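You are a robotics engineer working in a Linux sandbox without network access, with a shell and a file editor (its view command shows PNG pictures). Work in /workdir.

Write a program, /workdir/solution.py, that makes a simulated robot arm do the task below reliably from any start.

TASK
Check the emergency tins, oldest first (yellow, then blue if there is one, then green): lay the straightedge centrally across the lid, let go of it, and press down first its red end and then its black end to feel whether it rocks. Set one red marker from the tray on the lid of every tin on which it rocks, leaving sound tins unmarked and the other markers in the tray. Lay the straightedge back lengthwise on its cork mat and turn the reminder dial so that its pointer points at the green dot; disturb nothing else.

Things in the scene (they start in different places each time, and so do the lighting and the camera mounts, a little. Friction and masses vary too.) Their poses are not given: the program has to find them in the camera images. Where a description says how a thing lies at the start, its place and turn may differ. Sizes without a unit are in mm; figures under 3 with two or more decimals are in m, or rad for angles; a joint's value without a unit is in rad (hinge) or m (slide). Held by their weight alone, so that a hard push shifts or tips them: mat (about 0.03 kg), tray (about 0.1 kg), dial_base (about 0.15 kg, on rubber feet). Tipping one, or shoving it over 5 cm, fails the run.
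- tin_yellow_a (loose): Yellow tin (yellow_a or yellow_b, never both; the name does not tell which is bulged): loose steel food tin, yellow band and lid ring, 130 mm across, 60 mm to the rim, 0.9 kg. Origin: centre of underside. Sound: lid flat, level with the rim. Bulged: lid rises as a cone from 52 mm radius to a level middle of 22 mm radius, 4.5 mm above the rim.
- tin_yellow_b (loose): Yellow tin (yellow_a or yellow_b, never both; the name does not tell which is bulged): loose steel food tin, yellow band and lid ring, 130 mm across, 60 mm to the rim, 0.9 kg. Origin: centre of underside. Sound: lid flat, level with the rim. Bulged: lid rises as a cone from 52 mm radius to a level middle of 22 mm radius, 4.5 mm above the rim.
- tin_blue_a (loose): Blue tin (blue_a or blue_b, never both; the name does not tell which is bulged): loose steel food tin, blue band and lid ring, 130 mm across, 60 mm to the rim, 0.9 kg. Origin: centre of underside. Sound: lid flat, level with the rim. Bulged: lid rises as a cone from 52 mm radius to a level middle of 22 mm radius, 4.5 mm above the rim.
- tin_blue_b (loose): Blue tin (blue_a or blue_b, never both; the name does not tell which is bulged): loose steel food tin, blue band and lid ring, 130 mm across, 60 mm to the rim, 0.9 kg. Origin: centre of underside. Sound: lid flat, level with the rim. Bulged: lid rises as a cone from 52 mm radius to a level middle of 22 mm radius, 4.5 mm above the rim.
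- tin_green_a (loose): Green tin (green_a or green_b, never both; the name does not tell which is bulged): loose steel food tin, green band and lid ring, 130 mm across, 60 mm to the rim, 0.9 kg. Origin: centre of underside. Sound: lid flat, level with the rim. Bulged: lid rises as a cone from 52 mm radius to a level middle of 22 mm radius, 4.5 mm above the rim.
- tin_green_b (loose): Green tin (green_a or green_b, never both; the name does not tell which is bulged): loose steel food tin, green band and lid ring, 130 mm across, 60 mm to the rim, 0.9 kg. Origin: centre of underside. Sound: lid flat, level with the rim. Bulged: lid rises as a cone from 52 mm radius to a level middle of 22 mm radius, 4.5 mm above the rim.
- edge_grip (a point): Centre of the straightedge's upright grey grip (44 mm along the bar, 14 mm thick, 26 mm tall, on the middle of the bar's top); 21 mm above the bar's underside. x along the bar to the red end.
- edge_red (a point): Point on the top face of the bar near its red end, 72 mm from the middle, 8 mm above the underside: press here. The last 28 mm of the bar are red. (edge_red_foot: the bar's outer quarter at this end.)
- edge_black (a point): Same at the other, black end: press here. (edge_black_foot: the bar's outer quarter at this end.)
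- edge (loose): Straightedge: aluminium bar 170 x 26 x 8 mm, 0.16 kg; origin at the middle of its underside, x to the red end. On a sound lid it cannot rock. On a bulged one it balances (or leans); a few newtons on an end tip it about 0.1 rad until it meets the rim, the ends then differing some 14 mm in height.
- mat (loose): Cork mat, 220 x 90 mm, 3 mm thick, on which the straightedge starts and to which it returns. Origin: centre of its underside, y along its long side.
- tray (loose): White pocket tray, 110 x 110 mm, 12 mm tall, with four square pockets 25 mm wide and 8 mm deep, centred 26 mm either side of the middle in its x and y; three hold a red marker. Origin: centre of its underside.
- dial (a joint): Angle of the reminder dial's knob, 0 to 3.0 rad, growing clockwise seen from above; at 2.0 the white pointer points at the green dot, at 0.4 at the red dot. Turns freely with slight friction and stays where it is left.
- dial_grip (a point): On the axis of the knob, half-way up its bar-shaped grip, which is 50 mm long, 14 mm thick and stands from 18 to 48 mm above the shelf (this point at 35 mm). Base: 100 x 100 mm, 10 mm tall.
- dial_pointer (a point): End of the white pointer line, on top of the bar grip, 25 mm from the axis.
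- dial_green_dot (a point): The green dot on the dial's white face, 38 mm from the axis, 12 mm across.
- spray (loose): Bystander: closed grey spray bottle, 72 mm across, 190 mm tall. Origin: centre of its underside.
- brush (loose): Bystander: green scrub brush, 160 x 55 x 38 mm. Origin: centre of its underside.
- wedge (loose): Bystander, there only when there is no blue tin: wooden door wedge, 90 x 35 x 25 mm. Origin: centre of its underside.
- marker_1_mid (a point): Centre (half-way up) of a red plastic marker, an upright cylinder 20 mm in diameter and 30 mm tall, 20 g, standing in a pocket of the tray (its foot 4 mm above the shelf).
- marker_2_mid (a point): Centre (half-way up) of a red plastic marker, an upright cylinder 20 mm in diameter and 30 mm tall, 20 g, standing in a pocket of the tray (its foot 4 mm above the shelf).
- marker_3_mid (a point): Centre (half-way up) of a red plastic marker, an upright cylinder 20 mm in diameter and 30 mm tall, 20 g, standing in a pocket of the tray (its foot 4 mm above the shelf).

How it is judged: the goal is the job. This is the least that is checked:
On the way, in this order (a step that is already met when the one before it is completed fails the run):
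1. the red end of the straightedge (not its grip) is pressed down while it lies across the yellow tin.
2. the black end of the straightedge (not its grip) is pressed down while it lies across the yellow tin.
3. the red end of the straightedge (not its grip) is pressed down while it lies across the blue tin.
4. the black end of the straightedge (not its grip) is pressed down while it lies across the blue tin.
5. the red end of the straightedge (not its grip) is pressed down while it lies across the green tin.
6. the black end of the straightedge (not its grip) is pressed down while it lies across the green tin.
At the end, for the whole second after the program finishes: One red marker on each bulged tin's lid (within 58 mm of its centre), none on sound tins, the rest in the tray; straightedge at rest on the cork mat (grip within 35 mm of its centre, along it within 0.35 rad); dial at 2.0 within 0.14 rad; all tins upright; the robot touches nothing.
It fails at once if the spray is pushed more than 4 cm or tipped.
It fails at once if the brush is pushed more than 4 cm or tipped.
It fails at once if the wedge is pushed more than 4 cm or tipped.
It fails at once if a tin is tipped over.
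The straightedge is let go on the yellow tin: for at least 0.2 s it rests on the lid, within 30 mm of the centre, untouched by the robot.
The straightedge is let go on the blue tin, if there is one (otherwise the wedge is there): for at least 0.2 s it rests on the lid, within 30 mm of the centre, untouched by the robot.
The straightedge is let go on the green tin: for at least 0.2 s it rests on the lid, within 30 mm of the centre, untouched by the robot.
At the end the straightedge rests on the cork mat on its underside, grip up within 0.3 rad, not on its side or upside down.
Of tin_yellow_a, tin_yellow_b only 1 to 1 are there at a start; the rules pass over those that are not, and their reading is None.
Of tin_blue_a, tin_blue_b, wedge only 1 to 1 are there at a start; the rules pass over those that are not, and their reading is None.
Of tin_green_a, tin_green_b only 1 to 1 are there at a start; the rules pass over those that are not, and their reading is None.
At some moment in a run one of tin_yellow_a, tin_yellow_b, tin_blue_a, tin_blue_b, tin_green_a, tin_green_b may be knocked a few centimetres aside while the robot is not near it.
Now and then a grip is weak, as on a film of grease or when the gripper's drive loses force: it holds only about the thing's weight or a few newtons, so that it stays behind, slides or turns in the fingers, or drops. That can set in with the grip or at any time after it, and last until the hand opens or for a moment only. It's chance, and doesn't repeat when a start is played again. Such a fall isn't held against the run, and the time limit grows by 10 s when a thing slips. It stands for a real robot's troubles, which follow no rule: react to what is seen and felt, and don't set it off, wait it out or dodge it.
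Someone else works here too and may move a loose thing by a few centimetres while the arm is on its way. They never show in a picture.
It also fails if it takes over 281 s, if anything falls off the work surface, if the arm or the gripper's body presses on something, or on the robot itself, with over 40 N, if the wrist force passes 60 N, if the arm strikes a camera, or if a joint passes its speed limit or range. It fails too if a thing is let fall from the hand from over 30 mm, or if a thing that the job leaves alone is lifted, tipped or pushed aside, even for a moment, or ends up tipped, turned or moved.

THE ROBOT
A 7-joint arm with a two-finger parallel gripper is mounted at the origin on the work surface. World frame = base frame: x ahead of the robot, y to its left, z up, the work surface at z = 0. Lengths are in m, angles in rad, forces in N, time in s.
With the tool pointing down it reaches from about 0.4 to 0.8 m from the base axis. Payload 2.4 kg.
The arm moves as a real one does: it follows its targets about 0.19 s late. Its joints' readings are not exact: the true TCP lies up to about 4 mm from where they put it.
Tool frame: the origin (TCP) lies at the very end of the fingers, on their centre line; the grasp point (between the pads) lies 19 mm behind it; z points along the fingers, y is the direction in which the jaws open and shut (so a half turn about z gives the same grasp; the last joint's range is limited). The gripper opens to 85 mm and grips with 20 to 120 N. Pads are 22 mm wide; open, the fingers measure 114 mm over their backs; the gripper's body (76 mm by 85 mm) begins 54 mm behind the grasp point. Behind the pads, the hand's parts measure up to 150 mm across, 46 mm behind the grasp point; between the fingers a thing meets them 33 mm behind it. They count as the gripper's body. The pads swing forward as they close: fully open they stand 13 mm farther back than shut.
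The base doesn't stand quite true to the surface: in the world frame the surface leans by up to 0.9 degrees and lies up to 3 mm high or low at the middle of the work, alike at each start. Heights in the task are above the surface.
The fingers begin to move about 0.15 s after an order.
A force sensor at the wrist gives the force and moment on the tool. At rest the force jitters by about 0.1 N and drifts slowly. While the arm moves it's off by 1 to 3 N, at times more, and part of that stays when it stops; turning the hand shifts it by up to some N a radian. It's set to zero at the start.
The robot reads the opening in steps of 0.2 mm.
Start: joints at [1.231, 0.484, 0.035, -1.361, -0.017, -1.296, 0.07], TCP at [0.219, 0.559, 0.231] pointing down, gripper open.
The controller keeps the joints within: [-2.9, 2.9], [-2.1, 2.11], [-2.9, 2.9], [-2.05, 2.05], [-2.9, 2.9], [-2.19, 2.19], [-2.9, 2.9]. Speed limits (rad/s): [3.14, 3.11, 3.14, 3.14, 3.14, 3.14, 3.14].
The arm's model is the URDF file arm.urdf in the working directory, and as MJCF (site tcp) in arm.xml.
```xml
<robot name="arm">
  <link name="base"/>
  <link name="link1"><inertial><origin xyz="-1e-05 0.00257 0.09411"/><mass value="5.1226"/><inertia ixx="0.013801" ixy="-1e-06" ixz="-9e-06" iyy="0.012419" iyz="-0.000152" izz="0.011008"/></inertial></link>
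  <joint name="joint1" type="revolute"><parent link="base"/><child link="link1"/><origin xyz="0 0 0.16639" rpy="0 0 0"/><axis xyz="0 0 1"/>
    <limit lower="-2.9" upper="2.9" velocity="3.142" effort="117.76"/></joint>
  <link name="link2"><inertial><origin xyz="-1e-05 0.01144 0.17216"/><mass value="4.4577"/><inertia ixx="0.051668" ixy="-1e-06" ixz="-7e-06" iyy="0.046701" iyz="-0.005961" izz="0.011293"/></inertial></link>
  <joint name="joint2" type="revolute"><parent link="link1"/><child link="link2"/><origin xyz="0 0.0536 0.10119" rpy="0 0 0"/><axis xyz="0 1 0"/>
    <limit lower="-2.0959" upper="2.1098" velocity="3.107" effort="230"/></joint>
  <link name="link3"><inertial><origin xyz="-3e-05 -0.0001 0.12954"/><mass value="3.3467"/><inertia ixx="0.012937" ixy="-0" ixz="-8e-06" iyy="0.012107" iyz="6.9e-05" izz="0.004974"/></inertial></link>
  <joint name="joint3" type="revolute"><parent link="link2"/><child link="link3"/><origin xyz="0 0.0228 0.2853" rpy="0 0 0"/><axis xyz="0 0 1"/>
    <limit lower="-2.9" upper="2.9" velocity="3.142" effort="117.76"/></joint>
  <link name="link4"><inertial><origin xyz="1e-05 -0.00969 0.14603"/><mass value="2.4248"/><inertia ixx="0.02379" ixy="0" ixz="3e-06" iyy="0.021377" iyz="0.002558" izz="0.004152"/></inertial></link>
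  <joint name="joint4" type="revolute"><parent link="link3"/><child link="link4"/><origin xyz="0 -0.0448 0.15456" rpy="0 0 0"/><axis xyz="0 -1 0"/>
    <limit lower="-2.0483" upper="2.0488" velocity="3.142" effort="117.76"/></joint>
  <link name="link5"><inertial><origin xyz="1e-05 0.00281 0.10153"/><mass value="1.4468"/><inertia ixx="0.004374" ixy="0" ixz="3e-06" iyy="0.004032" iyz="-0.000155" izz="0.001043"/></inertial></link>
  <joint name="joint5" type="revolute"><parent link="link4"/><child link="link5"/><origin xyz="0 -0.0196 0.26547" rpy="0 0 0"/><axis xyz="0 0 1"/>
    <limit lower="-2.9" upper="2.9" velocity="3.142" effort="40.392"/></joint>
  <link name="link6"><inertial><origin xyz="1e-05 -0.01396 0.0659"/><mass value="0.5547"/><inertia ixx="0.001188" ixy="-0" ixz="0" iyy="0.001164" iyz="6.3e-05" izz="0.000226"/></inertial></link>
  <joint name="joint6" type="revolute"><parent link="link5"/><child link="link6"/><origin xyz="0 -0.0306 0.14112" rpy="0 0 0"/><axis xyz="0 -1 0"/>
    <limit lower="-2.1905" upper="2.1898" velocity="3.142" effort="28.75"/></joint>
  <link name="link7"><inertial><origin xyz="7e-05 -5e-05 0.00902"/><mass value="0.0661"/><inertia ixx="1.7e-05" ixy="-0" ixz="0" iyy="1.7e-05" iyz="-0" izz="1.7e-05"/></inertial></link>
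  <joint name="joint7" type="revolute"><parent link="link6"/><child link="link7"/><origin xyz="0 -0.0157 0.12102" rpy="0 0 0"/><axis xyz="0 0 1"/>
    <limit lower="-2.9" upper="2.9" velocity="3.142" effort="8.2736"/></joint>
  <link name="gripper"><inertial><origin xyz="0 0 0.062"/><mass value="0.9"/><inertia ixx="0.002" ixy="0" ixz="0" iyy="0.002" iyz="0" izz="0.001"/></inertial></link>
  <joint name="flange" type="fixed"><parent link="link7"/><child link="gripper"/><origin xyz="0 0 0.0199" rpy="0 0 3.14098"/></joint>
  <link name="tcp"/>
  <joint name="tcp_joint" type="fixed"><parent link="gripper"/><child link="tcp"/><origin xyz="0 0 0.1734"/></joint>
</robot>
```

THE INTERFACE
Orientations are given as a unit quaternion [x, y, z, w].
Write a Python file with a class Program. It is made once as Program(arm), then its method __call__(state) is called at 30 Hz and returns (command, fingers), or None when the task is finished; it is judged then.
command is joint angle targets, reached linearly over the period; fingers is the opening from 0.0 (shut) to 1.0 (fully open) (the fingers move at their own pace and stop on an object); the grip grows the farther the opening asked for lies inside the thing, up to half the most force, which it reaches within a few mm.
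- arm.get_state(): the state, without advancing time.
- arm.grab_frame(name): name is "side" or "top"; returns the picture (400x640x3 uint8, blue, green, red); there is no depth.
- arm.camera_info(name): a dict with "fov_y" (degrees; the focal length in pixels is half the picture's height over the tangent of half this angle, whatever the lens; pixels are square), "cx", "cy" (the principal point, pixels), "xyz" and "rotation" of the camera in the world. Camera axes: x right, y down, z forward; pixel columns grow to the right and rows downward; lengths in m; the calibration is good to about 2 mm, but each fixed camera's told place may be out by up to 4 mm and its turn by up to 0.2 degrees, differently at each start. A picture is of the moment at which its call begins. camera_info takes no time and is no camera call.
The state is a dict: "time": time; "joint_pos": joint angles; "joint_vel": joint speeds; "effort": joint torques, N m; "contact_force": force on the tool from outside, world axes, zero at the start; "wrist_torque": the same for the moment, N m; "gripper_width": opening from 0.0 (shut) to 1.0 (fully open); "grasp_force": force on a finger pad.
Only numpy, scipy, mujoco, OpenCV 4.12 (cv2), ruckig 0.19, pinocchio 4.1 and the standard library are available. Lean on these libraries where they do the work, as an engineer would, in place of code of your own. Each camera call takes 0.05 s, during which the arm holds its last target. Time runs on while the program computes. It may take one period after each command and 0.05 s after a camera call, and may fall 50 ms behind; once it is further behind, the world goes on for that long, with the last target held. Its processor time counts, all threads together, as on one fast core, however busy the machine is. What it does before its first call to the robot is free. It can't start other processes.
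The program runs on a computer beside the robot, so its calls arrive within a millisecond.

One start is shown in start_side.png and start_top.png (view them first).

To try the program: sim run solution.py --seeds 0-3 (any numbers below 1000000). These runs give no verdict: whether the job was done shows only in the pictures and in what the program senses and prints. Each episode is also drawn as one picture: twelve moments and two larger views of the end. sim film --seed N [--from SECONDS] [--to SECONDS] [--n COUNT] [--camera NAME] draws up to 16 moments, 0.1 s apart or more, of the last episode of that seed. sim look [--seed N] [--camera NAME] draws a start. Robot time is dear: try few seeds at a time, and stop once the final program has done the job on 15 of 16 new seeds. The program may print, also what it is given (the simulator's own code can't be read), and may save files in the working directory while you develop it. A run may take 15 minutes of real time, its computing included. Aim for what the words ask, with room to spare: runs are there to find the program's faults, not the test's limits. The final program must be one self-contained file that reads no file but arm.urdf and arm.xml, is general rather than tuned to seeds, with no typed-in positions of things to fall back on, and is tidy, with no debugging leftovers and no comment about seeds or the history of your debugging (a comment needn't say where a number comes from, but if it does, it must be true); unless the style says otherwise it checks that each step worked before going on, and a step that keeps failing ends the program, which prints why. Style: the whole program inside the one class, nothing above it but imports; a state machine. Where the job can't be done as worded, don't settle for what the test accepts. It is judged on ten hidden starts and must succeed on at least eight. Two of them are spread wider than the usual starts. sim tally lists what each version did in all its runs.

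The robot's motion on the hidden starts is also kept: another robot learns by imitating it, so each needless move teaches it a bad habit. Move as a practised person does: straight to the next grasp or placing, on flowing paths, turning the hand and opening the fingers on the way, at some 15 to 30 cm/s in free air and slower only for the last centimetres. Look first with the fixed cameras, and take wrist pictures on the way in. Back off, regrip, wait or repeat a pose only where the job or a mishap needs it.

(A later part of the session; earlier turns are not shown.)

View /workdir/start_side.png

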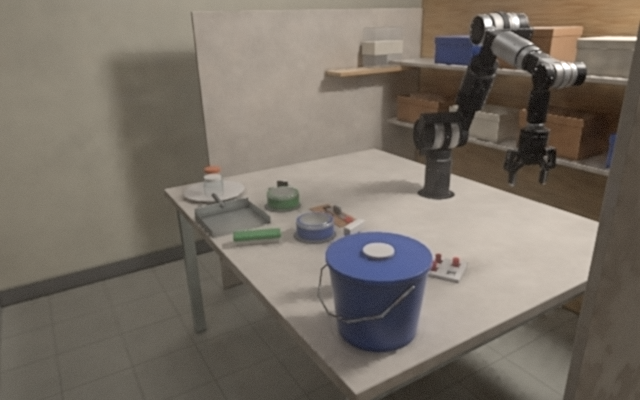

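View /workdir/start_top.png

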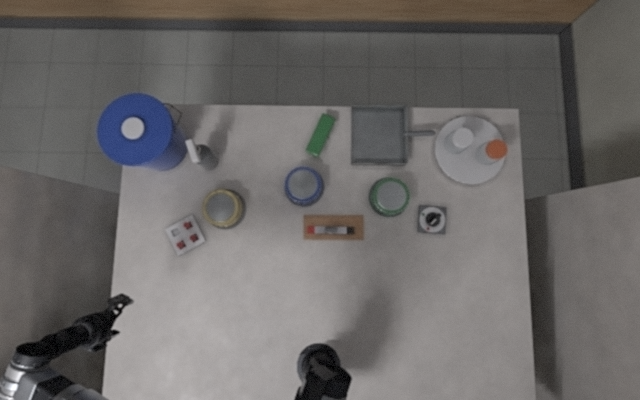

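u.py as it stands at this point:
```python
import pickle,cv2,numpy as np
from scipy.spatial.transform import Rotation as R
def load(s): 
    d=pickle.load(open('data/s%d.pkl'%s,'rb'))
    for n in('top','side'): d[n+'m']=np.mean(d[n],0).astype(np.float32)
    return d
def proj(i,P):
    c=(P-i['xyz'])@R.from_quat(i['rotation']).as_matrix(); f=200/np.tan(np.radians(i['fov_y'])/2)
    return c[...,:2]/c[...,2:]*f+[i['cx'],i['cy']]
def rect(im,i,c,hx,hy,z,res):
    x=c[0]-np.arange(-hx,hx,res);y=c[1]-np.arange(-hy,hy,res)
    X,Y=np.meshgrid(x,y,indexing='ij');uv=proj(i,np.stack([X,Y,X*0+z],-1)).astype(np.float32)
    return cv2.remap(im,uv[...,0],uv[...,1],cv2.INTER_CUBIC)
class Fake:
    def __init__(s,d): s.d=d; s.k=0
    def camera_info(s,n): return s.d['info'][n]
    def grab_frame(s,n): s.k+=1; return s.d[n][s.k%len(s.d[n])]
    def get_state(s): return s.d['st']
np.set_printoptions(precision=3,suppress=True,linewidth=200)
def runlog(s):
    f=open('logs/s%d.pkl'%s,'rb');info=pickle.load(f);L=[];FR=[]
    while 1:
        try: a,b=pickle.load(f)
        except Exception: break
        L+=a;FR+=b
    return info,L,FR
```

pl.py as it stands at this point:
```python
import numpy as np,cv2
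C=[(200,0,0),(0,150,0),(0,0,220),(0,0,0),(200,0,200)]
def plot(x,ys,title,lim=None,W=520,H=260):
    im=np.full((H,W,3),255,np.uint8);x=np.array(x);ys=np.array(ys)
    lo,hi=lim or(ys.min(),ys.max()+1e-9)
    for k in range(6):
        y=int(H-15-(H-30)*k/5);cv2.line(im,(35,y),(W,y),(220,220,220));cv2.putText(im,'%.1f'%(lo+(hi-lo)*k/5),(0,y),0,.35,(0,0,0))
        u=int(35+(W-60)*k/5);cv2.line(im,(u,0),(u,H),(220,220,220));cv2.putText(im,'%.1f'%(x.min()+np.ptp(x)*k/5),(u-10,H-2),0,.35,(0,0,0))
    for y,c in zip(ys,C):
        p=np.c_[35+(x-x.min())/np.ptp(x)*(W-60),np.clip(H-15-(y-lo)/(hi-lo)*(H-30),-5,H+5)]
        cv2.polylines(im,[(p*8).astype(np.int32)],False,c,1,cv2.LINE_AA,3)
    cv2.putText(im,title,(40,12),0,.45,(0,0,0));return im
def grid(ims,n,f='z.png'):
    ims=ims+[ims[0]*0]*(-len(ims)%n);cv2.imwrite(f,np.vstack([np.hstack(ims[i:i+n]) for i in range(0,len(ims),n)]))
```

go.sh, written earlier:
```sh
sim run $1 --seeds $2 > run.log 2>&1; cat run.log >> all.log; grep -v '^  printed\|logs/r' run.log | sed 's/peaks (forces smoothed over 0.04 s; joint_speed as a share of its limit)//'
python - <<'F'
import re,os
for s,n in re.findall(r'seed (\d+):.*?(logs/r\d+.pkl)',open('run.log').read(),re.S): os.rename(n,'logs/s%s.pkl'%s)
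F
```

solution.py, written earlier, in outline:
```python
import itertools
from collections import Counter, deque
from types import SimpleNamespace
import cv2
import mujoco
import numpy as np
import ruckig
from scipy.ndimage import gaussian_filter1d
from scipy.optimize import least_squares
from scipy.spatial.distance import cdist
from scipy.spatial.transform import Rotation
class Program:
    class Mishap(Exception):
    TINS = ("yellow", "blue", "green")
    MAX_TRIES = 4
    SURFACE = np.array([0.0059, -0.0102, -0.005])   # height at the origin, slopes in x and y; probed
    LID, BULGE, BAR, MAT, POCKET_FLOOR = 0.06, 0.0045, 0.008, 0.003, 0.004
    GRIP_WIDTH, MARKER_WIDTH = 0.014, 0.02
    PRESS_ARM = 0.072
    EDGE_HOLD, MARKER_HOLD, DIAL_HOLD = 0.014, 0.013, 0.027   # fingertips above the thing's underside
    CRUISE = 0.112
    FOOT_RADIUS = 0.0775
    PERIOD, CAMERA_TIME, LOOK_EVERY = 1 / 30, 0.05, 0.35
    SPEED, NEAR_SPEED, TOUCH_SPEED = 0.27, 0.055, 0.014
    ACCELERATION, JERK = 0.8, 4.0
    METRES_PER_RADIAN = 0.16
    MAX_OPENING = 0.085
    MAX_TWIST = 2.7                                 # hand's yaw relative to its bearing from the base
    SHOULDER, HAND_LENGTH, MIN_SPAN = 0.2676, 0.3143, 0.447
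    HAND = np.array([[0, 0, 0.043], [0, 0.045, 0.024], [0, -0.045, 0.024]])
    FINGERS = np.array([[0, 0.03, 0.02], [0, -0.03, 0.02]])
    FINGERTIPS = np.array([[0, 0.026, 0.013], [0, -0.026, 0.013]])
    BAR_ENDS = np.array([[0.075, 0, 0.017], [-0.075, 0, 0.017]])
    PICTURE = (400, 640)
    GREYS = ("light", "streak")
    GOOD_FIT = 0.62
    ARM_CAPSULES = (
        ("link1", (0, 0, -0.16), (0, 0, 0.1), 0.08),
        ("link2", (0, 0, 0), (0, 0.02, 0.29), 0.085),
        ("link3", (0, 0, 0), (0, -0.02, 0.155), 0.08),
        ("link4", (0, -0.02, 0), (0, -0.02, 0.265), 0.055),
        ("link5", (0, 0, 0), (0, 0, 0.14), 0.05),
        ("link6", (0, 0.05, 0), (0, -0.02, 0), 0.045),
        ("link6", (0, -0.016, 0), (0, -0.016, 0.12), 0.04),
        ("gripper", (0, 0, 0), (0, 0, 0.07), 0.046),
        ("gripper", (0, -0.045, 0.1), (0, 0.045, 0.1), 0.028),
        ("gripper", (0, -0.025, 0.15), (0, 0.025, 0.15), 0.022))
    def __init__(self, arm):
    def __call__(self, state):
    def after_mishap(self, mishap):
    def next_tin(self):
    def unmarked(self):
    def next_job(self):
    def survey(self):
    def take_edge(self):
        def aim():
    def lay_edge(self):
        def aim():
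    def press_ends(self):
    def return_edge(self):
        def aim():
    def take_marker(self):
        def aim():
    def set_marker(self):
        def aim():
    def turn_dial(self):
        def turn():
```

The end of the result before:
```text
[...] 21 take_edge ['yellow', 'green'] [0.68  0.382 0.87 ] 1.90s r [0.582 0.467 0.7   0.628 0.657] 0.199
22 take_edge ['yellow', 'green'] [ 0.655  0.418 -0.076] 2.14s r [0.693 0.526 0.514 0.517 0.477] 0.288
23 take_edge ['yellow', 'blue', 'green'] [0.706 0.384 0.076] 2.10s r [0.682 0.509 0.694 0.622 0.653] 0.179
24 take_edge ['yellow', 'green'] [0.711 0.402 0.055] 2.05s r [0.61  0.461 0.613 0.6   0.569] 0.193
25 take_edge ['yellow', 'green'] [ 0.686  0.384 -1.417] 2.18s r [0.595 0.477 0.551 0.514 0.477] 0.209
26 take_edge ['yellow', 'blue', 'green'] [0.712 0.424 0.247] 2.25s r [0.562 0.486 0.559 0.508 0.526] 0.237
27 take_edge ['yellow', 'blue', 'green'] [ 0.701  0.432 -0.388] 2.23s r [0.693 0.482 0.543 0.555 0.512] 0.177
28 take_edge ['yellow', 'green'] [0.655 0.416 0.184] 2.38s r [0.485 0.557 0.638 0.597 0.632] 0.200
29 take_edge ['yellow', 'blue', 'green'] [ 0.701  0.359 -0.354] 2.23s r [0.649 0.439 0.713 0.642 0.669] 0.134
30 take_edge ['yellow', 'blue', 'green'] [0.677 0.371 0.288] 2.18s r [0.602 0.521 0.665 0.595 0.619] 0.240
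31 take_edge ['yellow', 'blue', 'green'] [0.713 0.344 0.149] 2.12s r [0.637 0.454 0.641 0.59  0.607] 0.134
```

```bash
cd /workdir; time sh go.sh dev.py 0-3
```

```text
seed 0: ran (64.86 s, 0.41 s of it while the program computed)
  : {'wrist_N': 19.77, 'joint_speed': 0.42}; upsets: ['tin_yellow_b knocked at 53.2 s']
      rel yellow 7.9 s z 79.1
    The yellow tin is bulged (rocking resistance [1.81 1.33] N).
      rel blue 19.7 s z 74.6
    The blue tin is sound (rocking resistance [0.23 0.32] N).
      rel green 30.9 s z 79.1
    The green tin is bulged (rocking resistance [1.74 1.2 ] N).
      rel mat 41.9 s z 17.7
      53.4 moved yellow [-0.074  0.011  0.   ]
      53.9 moved yellow [-0.008  0.001  0.   ]
    Done. Marked: green, yellow.
    END dial err -0.020 edge-mat 2.9 mm 0.00 (score 0.86) edge-hand [ 0.6 -3.6] herr -0.4 [('green', 2), ('yellow', 19), (None, '')]
seed 1: ran (58.23 s, 0.43 s of it while the program computed)
  : {'wrist_N': 27.85, 'joint_speed': 0.42}; upsets: ['tin_blue_b knocked at 41.4 s']
      rel yellow 7.6 s z 77.4
    The yellow tin is sound (rocking resistance [-0.31 -0.05] N).
      rel blue 19.1 s z 74.5
    The blue tin is sound (rocking resistance [ 0.38 -0.45] N).
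      rel green 29.6 s z 79.1
    The green tin is bulged (rocking resistance [1.41 1.49] N).
      rel mat 41.0 s z 20.0
      42.1 moved blue [-0.036  0.055  0.   ]
    Done. Marked: green.
    END dial err 0.049 edge-mat 1.2 mm -0.01 (score 0.81) edge-hand [-0.6 -1.4] herr -0.3 [('green', 2), (None, ''), (None, '')]
seed 2: stopped at 20.12 s: the force at the wrist passed 60 N (20.12 s, 0.46 s of it while the program computed)
  : {'wrist_N': 65.41, 'joint_speed': 0.27}
      rel yellow 7.7 s z 74.6
    The yellow tin is sound (rocking resistance [-0.08 -0.33] N).
    16.4 s, lay_edge: the thing slipped out of the fingers.
      18.4 moved edge [0.03  0.026 0.349]
    20.1 s, take_edge: the hand met something.
seed 3: ran (65.1 s, 0.4 s of it while the program computed)
  : {'wrist_N': 28.37, 'joint_speed': 0.42}; upsets: ['tin_green_b knocked at 38.6 s']
      rel yellow 8.1 s z 74.5
    The yellow tin is sound (rocking resistance [-0.45 -0.39] N).
      rel blue 18.6 s z 79.1
    The blue tin is bulged (rocking resistance [1.59 1.47] N).
      rel green 29.2 s z 79.0
    The green tin is bulged (rocking resistance [1.25 1.47] N).
      38.6 moved green [-0.008  0.023  0.   ]
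      rel mat 40.4 s z 17.7
      41.6 moved green [-0.014  0.044  0.   ]
      63.6 moved dial [ 0.003  0.001 -0.025]
    Done. Marked: blue, green.
    END dial err -0.024 edge-mat 1.5 mm 0.01 (score 0.80) edge-hand [-0.1 -1.4] herr -0.4 [('green', 2), ('blue', 1), (None, '')]
seed 0 drawn, picture: /workdir/pics/film_40_0.png
seed 1 drawn, picture: /workdir/pics/film_40_1.png
seed 2 drawn, picture: /workdir/pics/film_40_2.png
seed 3 drawn, picture: /workdir/pics/film_40_3.png
4 run

real	3m20.049s
user	0m0.172s
sys	0m0.050s
```

```bash
cd /workdir; cat > fr.py <<'E'
from u import *; from pl import grid; import sys
from solution import Program
s=int(sys.argv[1]);a,b=map(float,sys.argv[2:4]);info,L,FR=runlog(s)
p=Program(Fake({'info':info,'st':L[0][3]}));o=[]
F=[f for f in FR if a<=f[1]['time']<=b and f[0]=='top'];F=[F[i] for i in np.unique(np.linspace(0,len(F)-1,12).astype(int))]
for n,st,f,w,eo in F:
    p.edge_on=eo;m=p.sight_mask(p.top,st['joint_pos']);k=1.6
    im=cv2.resize(f[110:310,150:480],None,fx=k,fy=k,interpolation=cv2.INTER_CUBIC);m=cv2.resize(m[110:310,150:480],None,fx=k,fy=k)
    cv2.drawContours(im,cv2.findContours(1-m,0,1)[0],-1,(0,255,255));cv2.putText(im,'%.1f'%st['time'],(5,20),0,.6,(0,255,255));o.append(im)
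grid(o,3,sys.argv[4] if len(sys.argv)>4 else 'z.png')
E
cat > tr.py <<'E'
from u import *; from pl import *; import sys
s=int(sys.argv[1]);a,b=map(float,sys.argv[2:4]);info,L,FR=runlog(s);L=[l for l in L if a<=l[3]['time']<=b]
t=np.array([l[3]['time'] for l in L]);X=np.array([l[2] for l in L]);k=dict(W=1600,H=200)
grid([plot(t,[X[:,2]*1e3],'z',**k),plot(t[1:],[np.linalg.norm(np.diff(X,axis=0),axis=1)/np.diff(t)*1e3],'v',**k),plot(t,np.array([l[3]['contact_force'] for l in L]).T,'F',(-5,20),**k),
plot(t,[[l[3]['gripper_width']*85 for l in L],[l[3]['grasp_force'] for l in L]],'w,gf',**k),plot(t,[[l[1][3] for l in L],[l[1][4] for l in L]],'yaw',**k),plot(t,[[l[5]*1e3 for l in L]],'cpu',(0,150),**k)],1,sys.argv[4] if len(sys.argv)>4 else 'z2.png')
E
python fr.py 2 3 21; python tr.py 2 13 21; python tr.py 0 0 70 z3.png;  python fr.py 0 41 66 z4.png
```

View /workdir/z.png

View /workdir/z2.png

View /workdir/z3.png

View /workdir/z4.png

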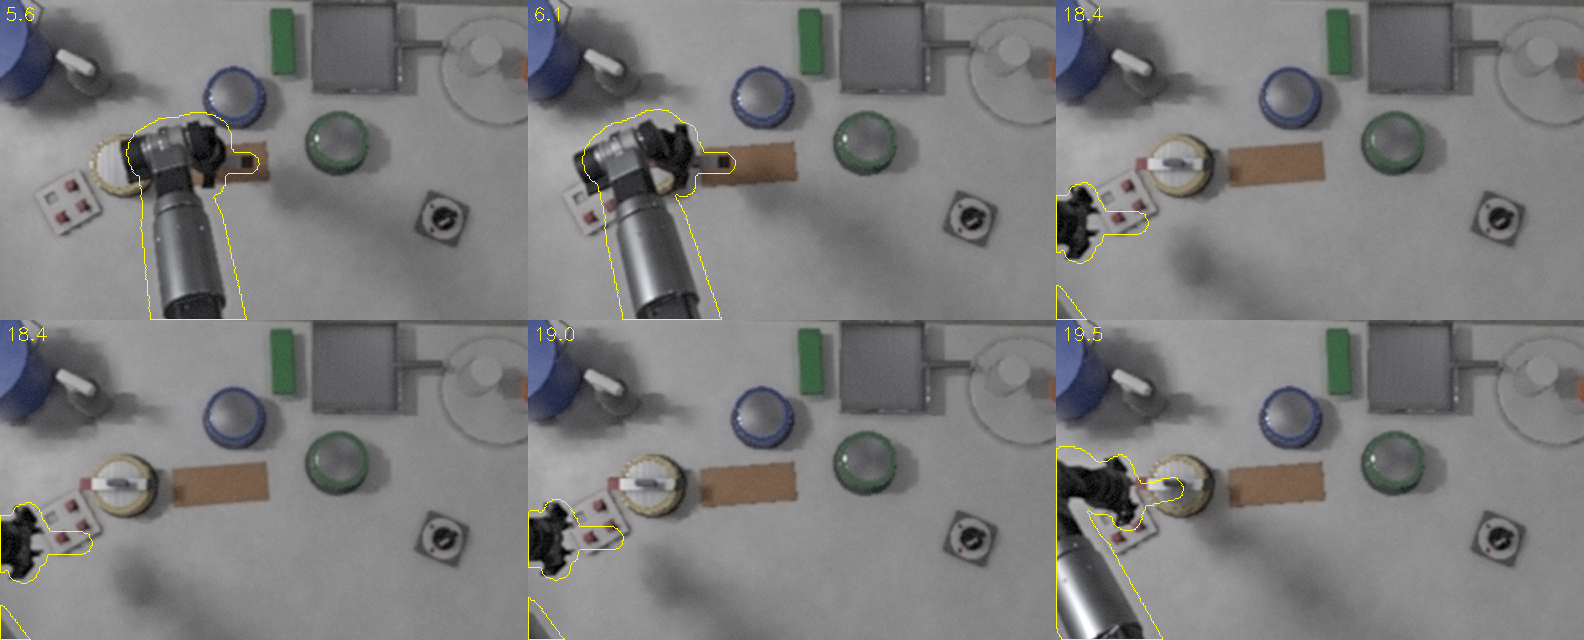

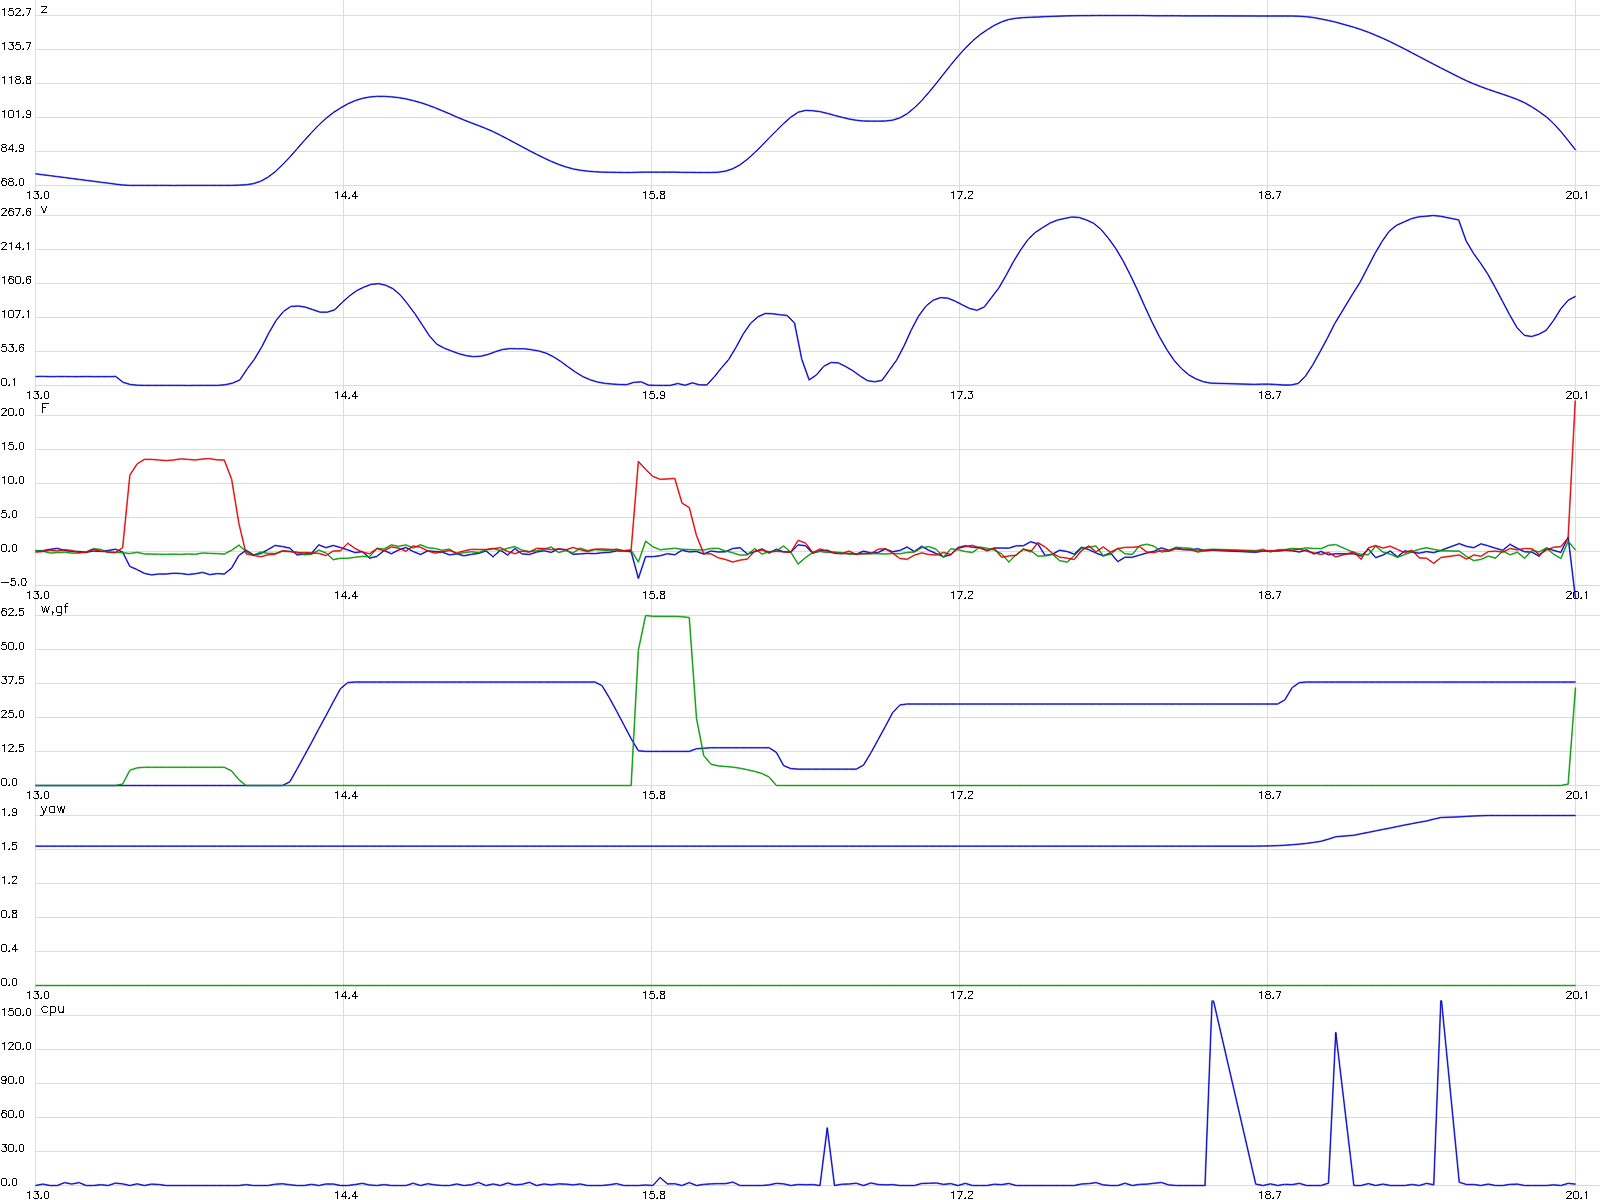

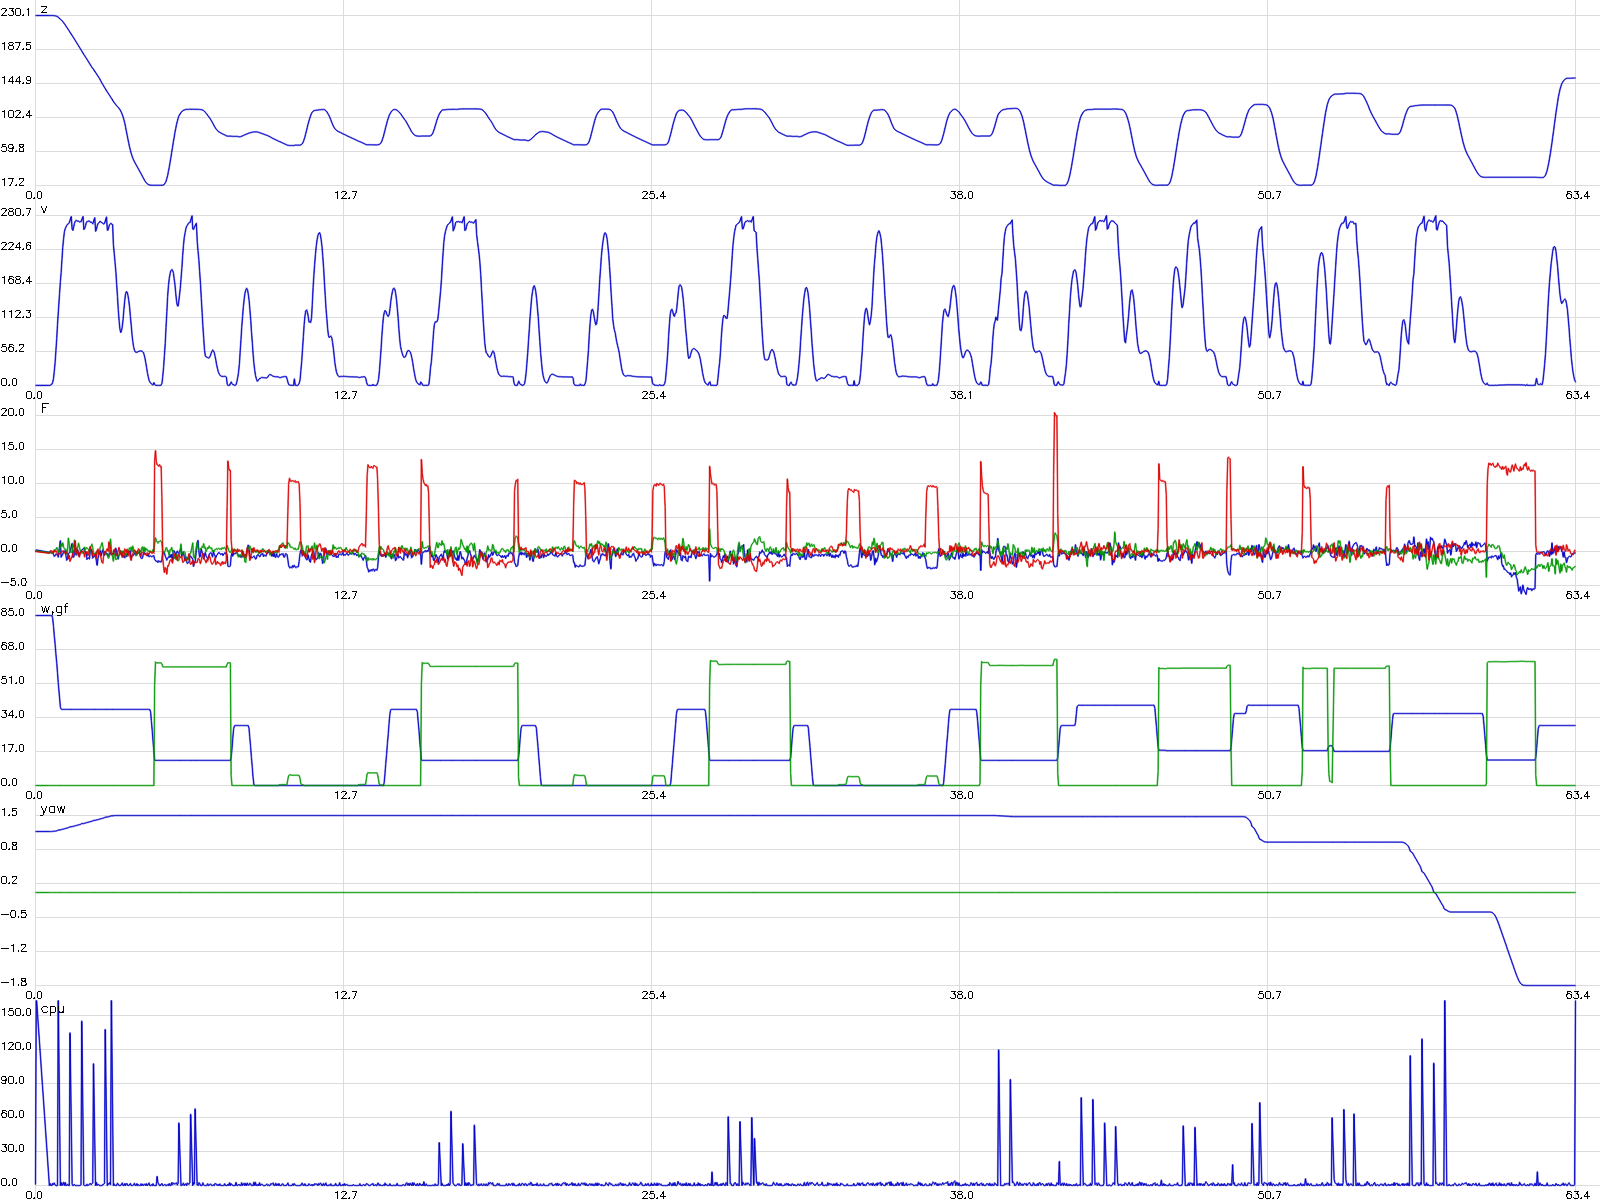

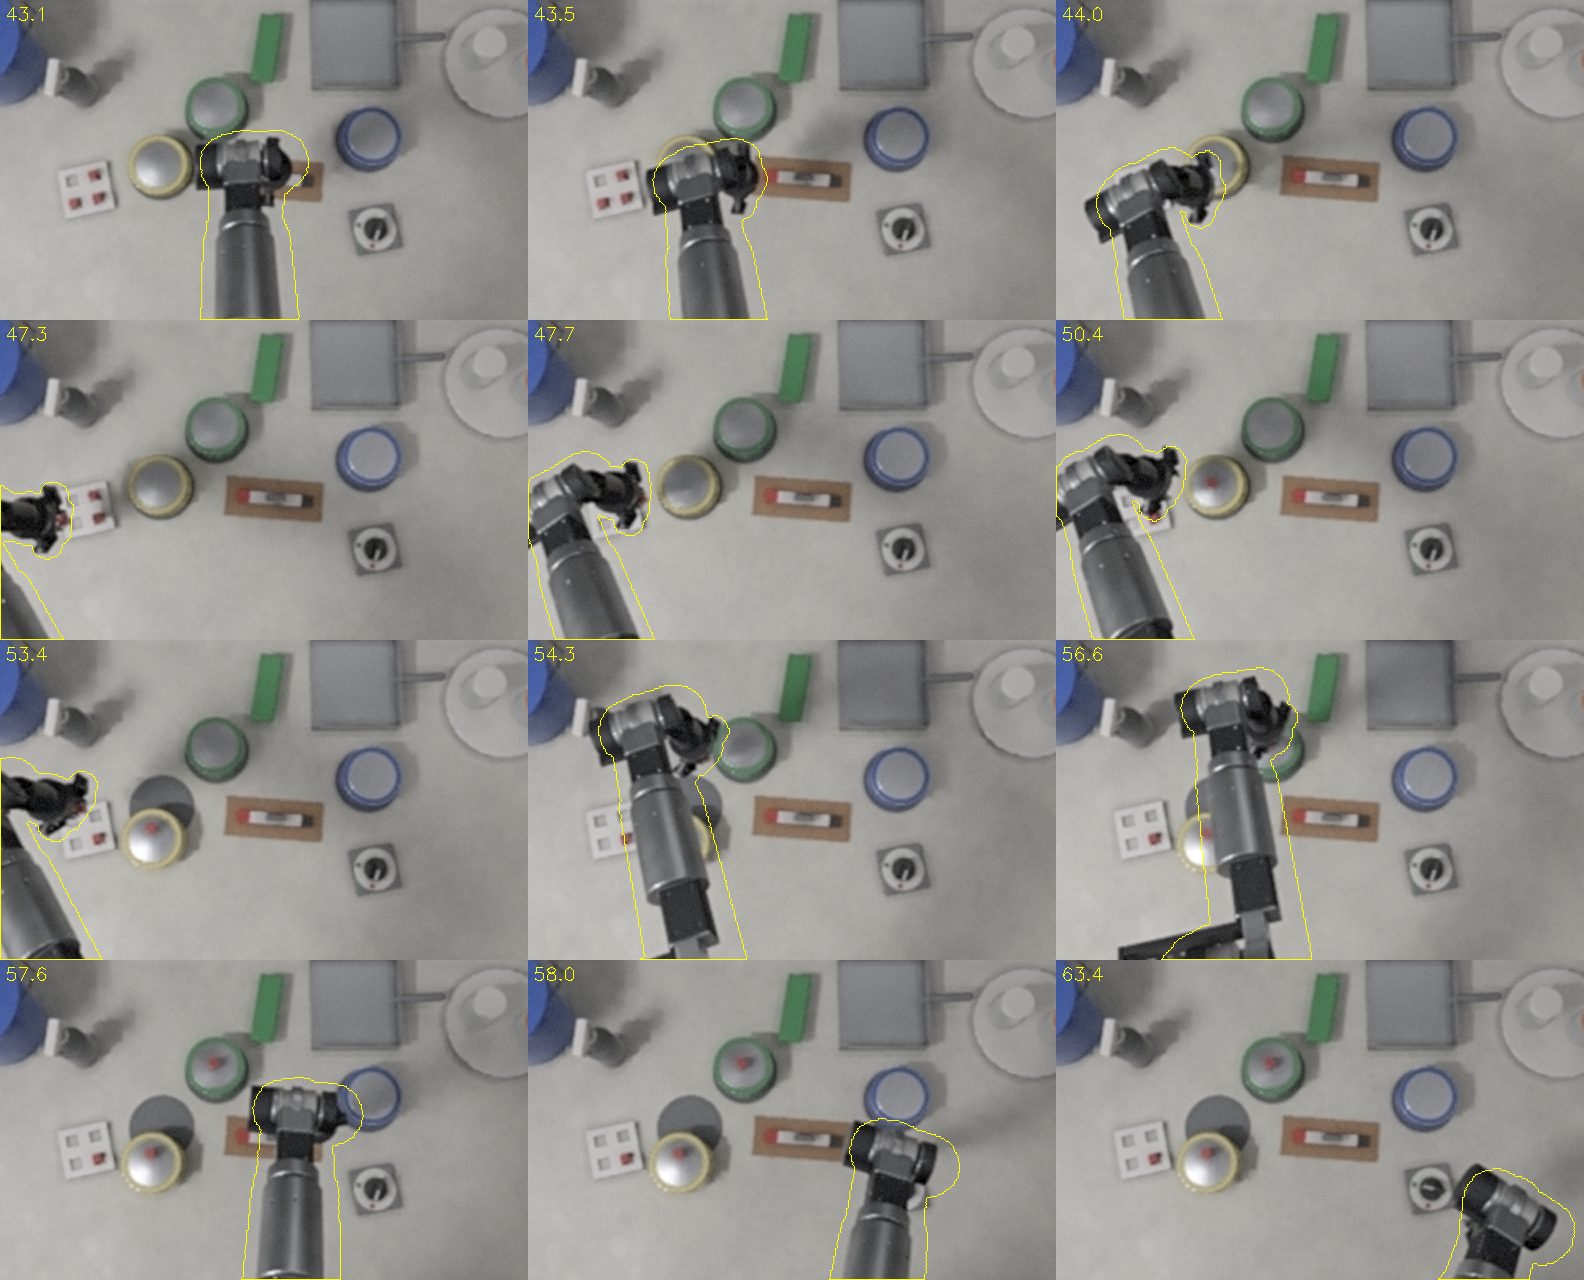

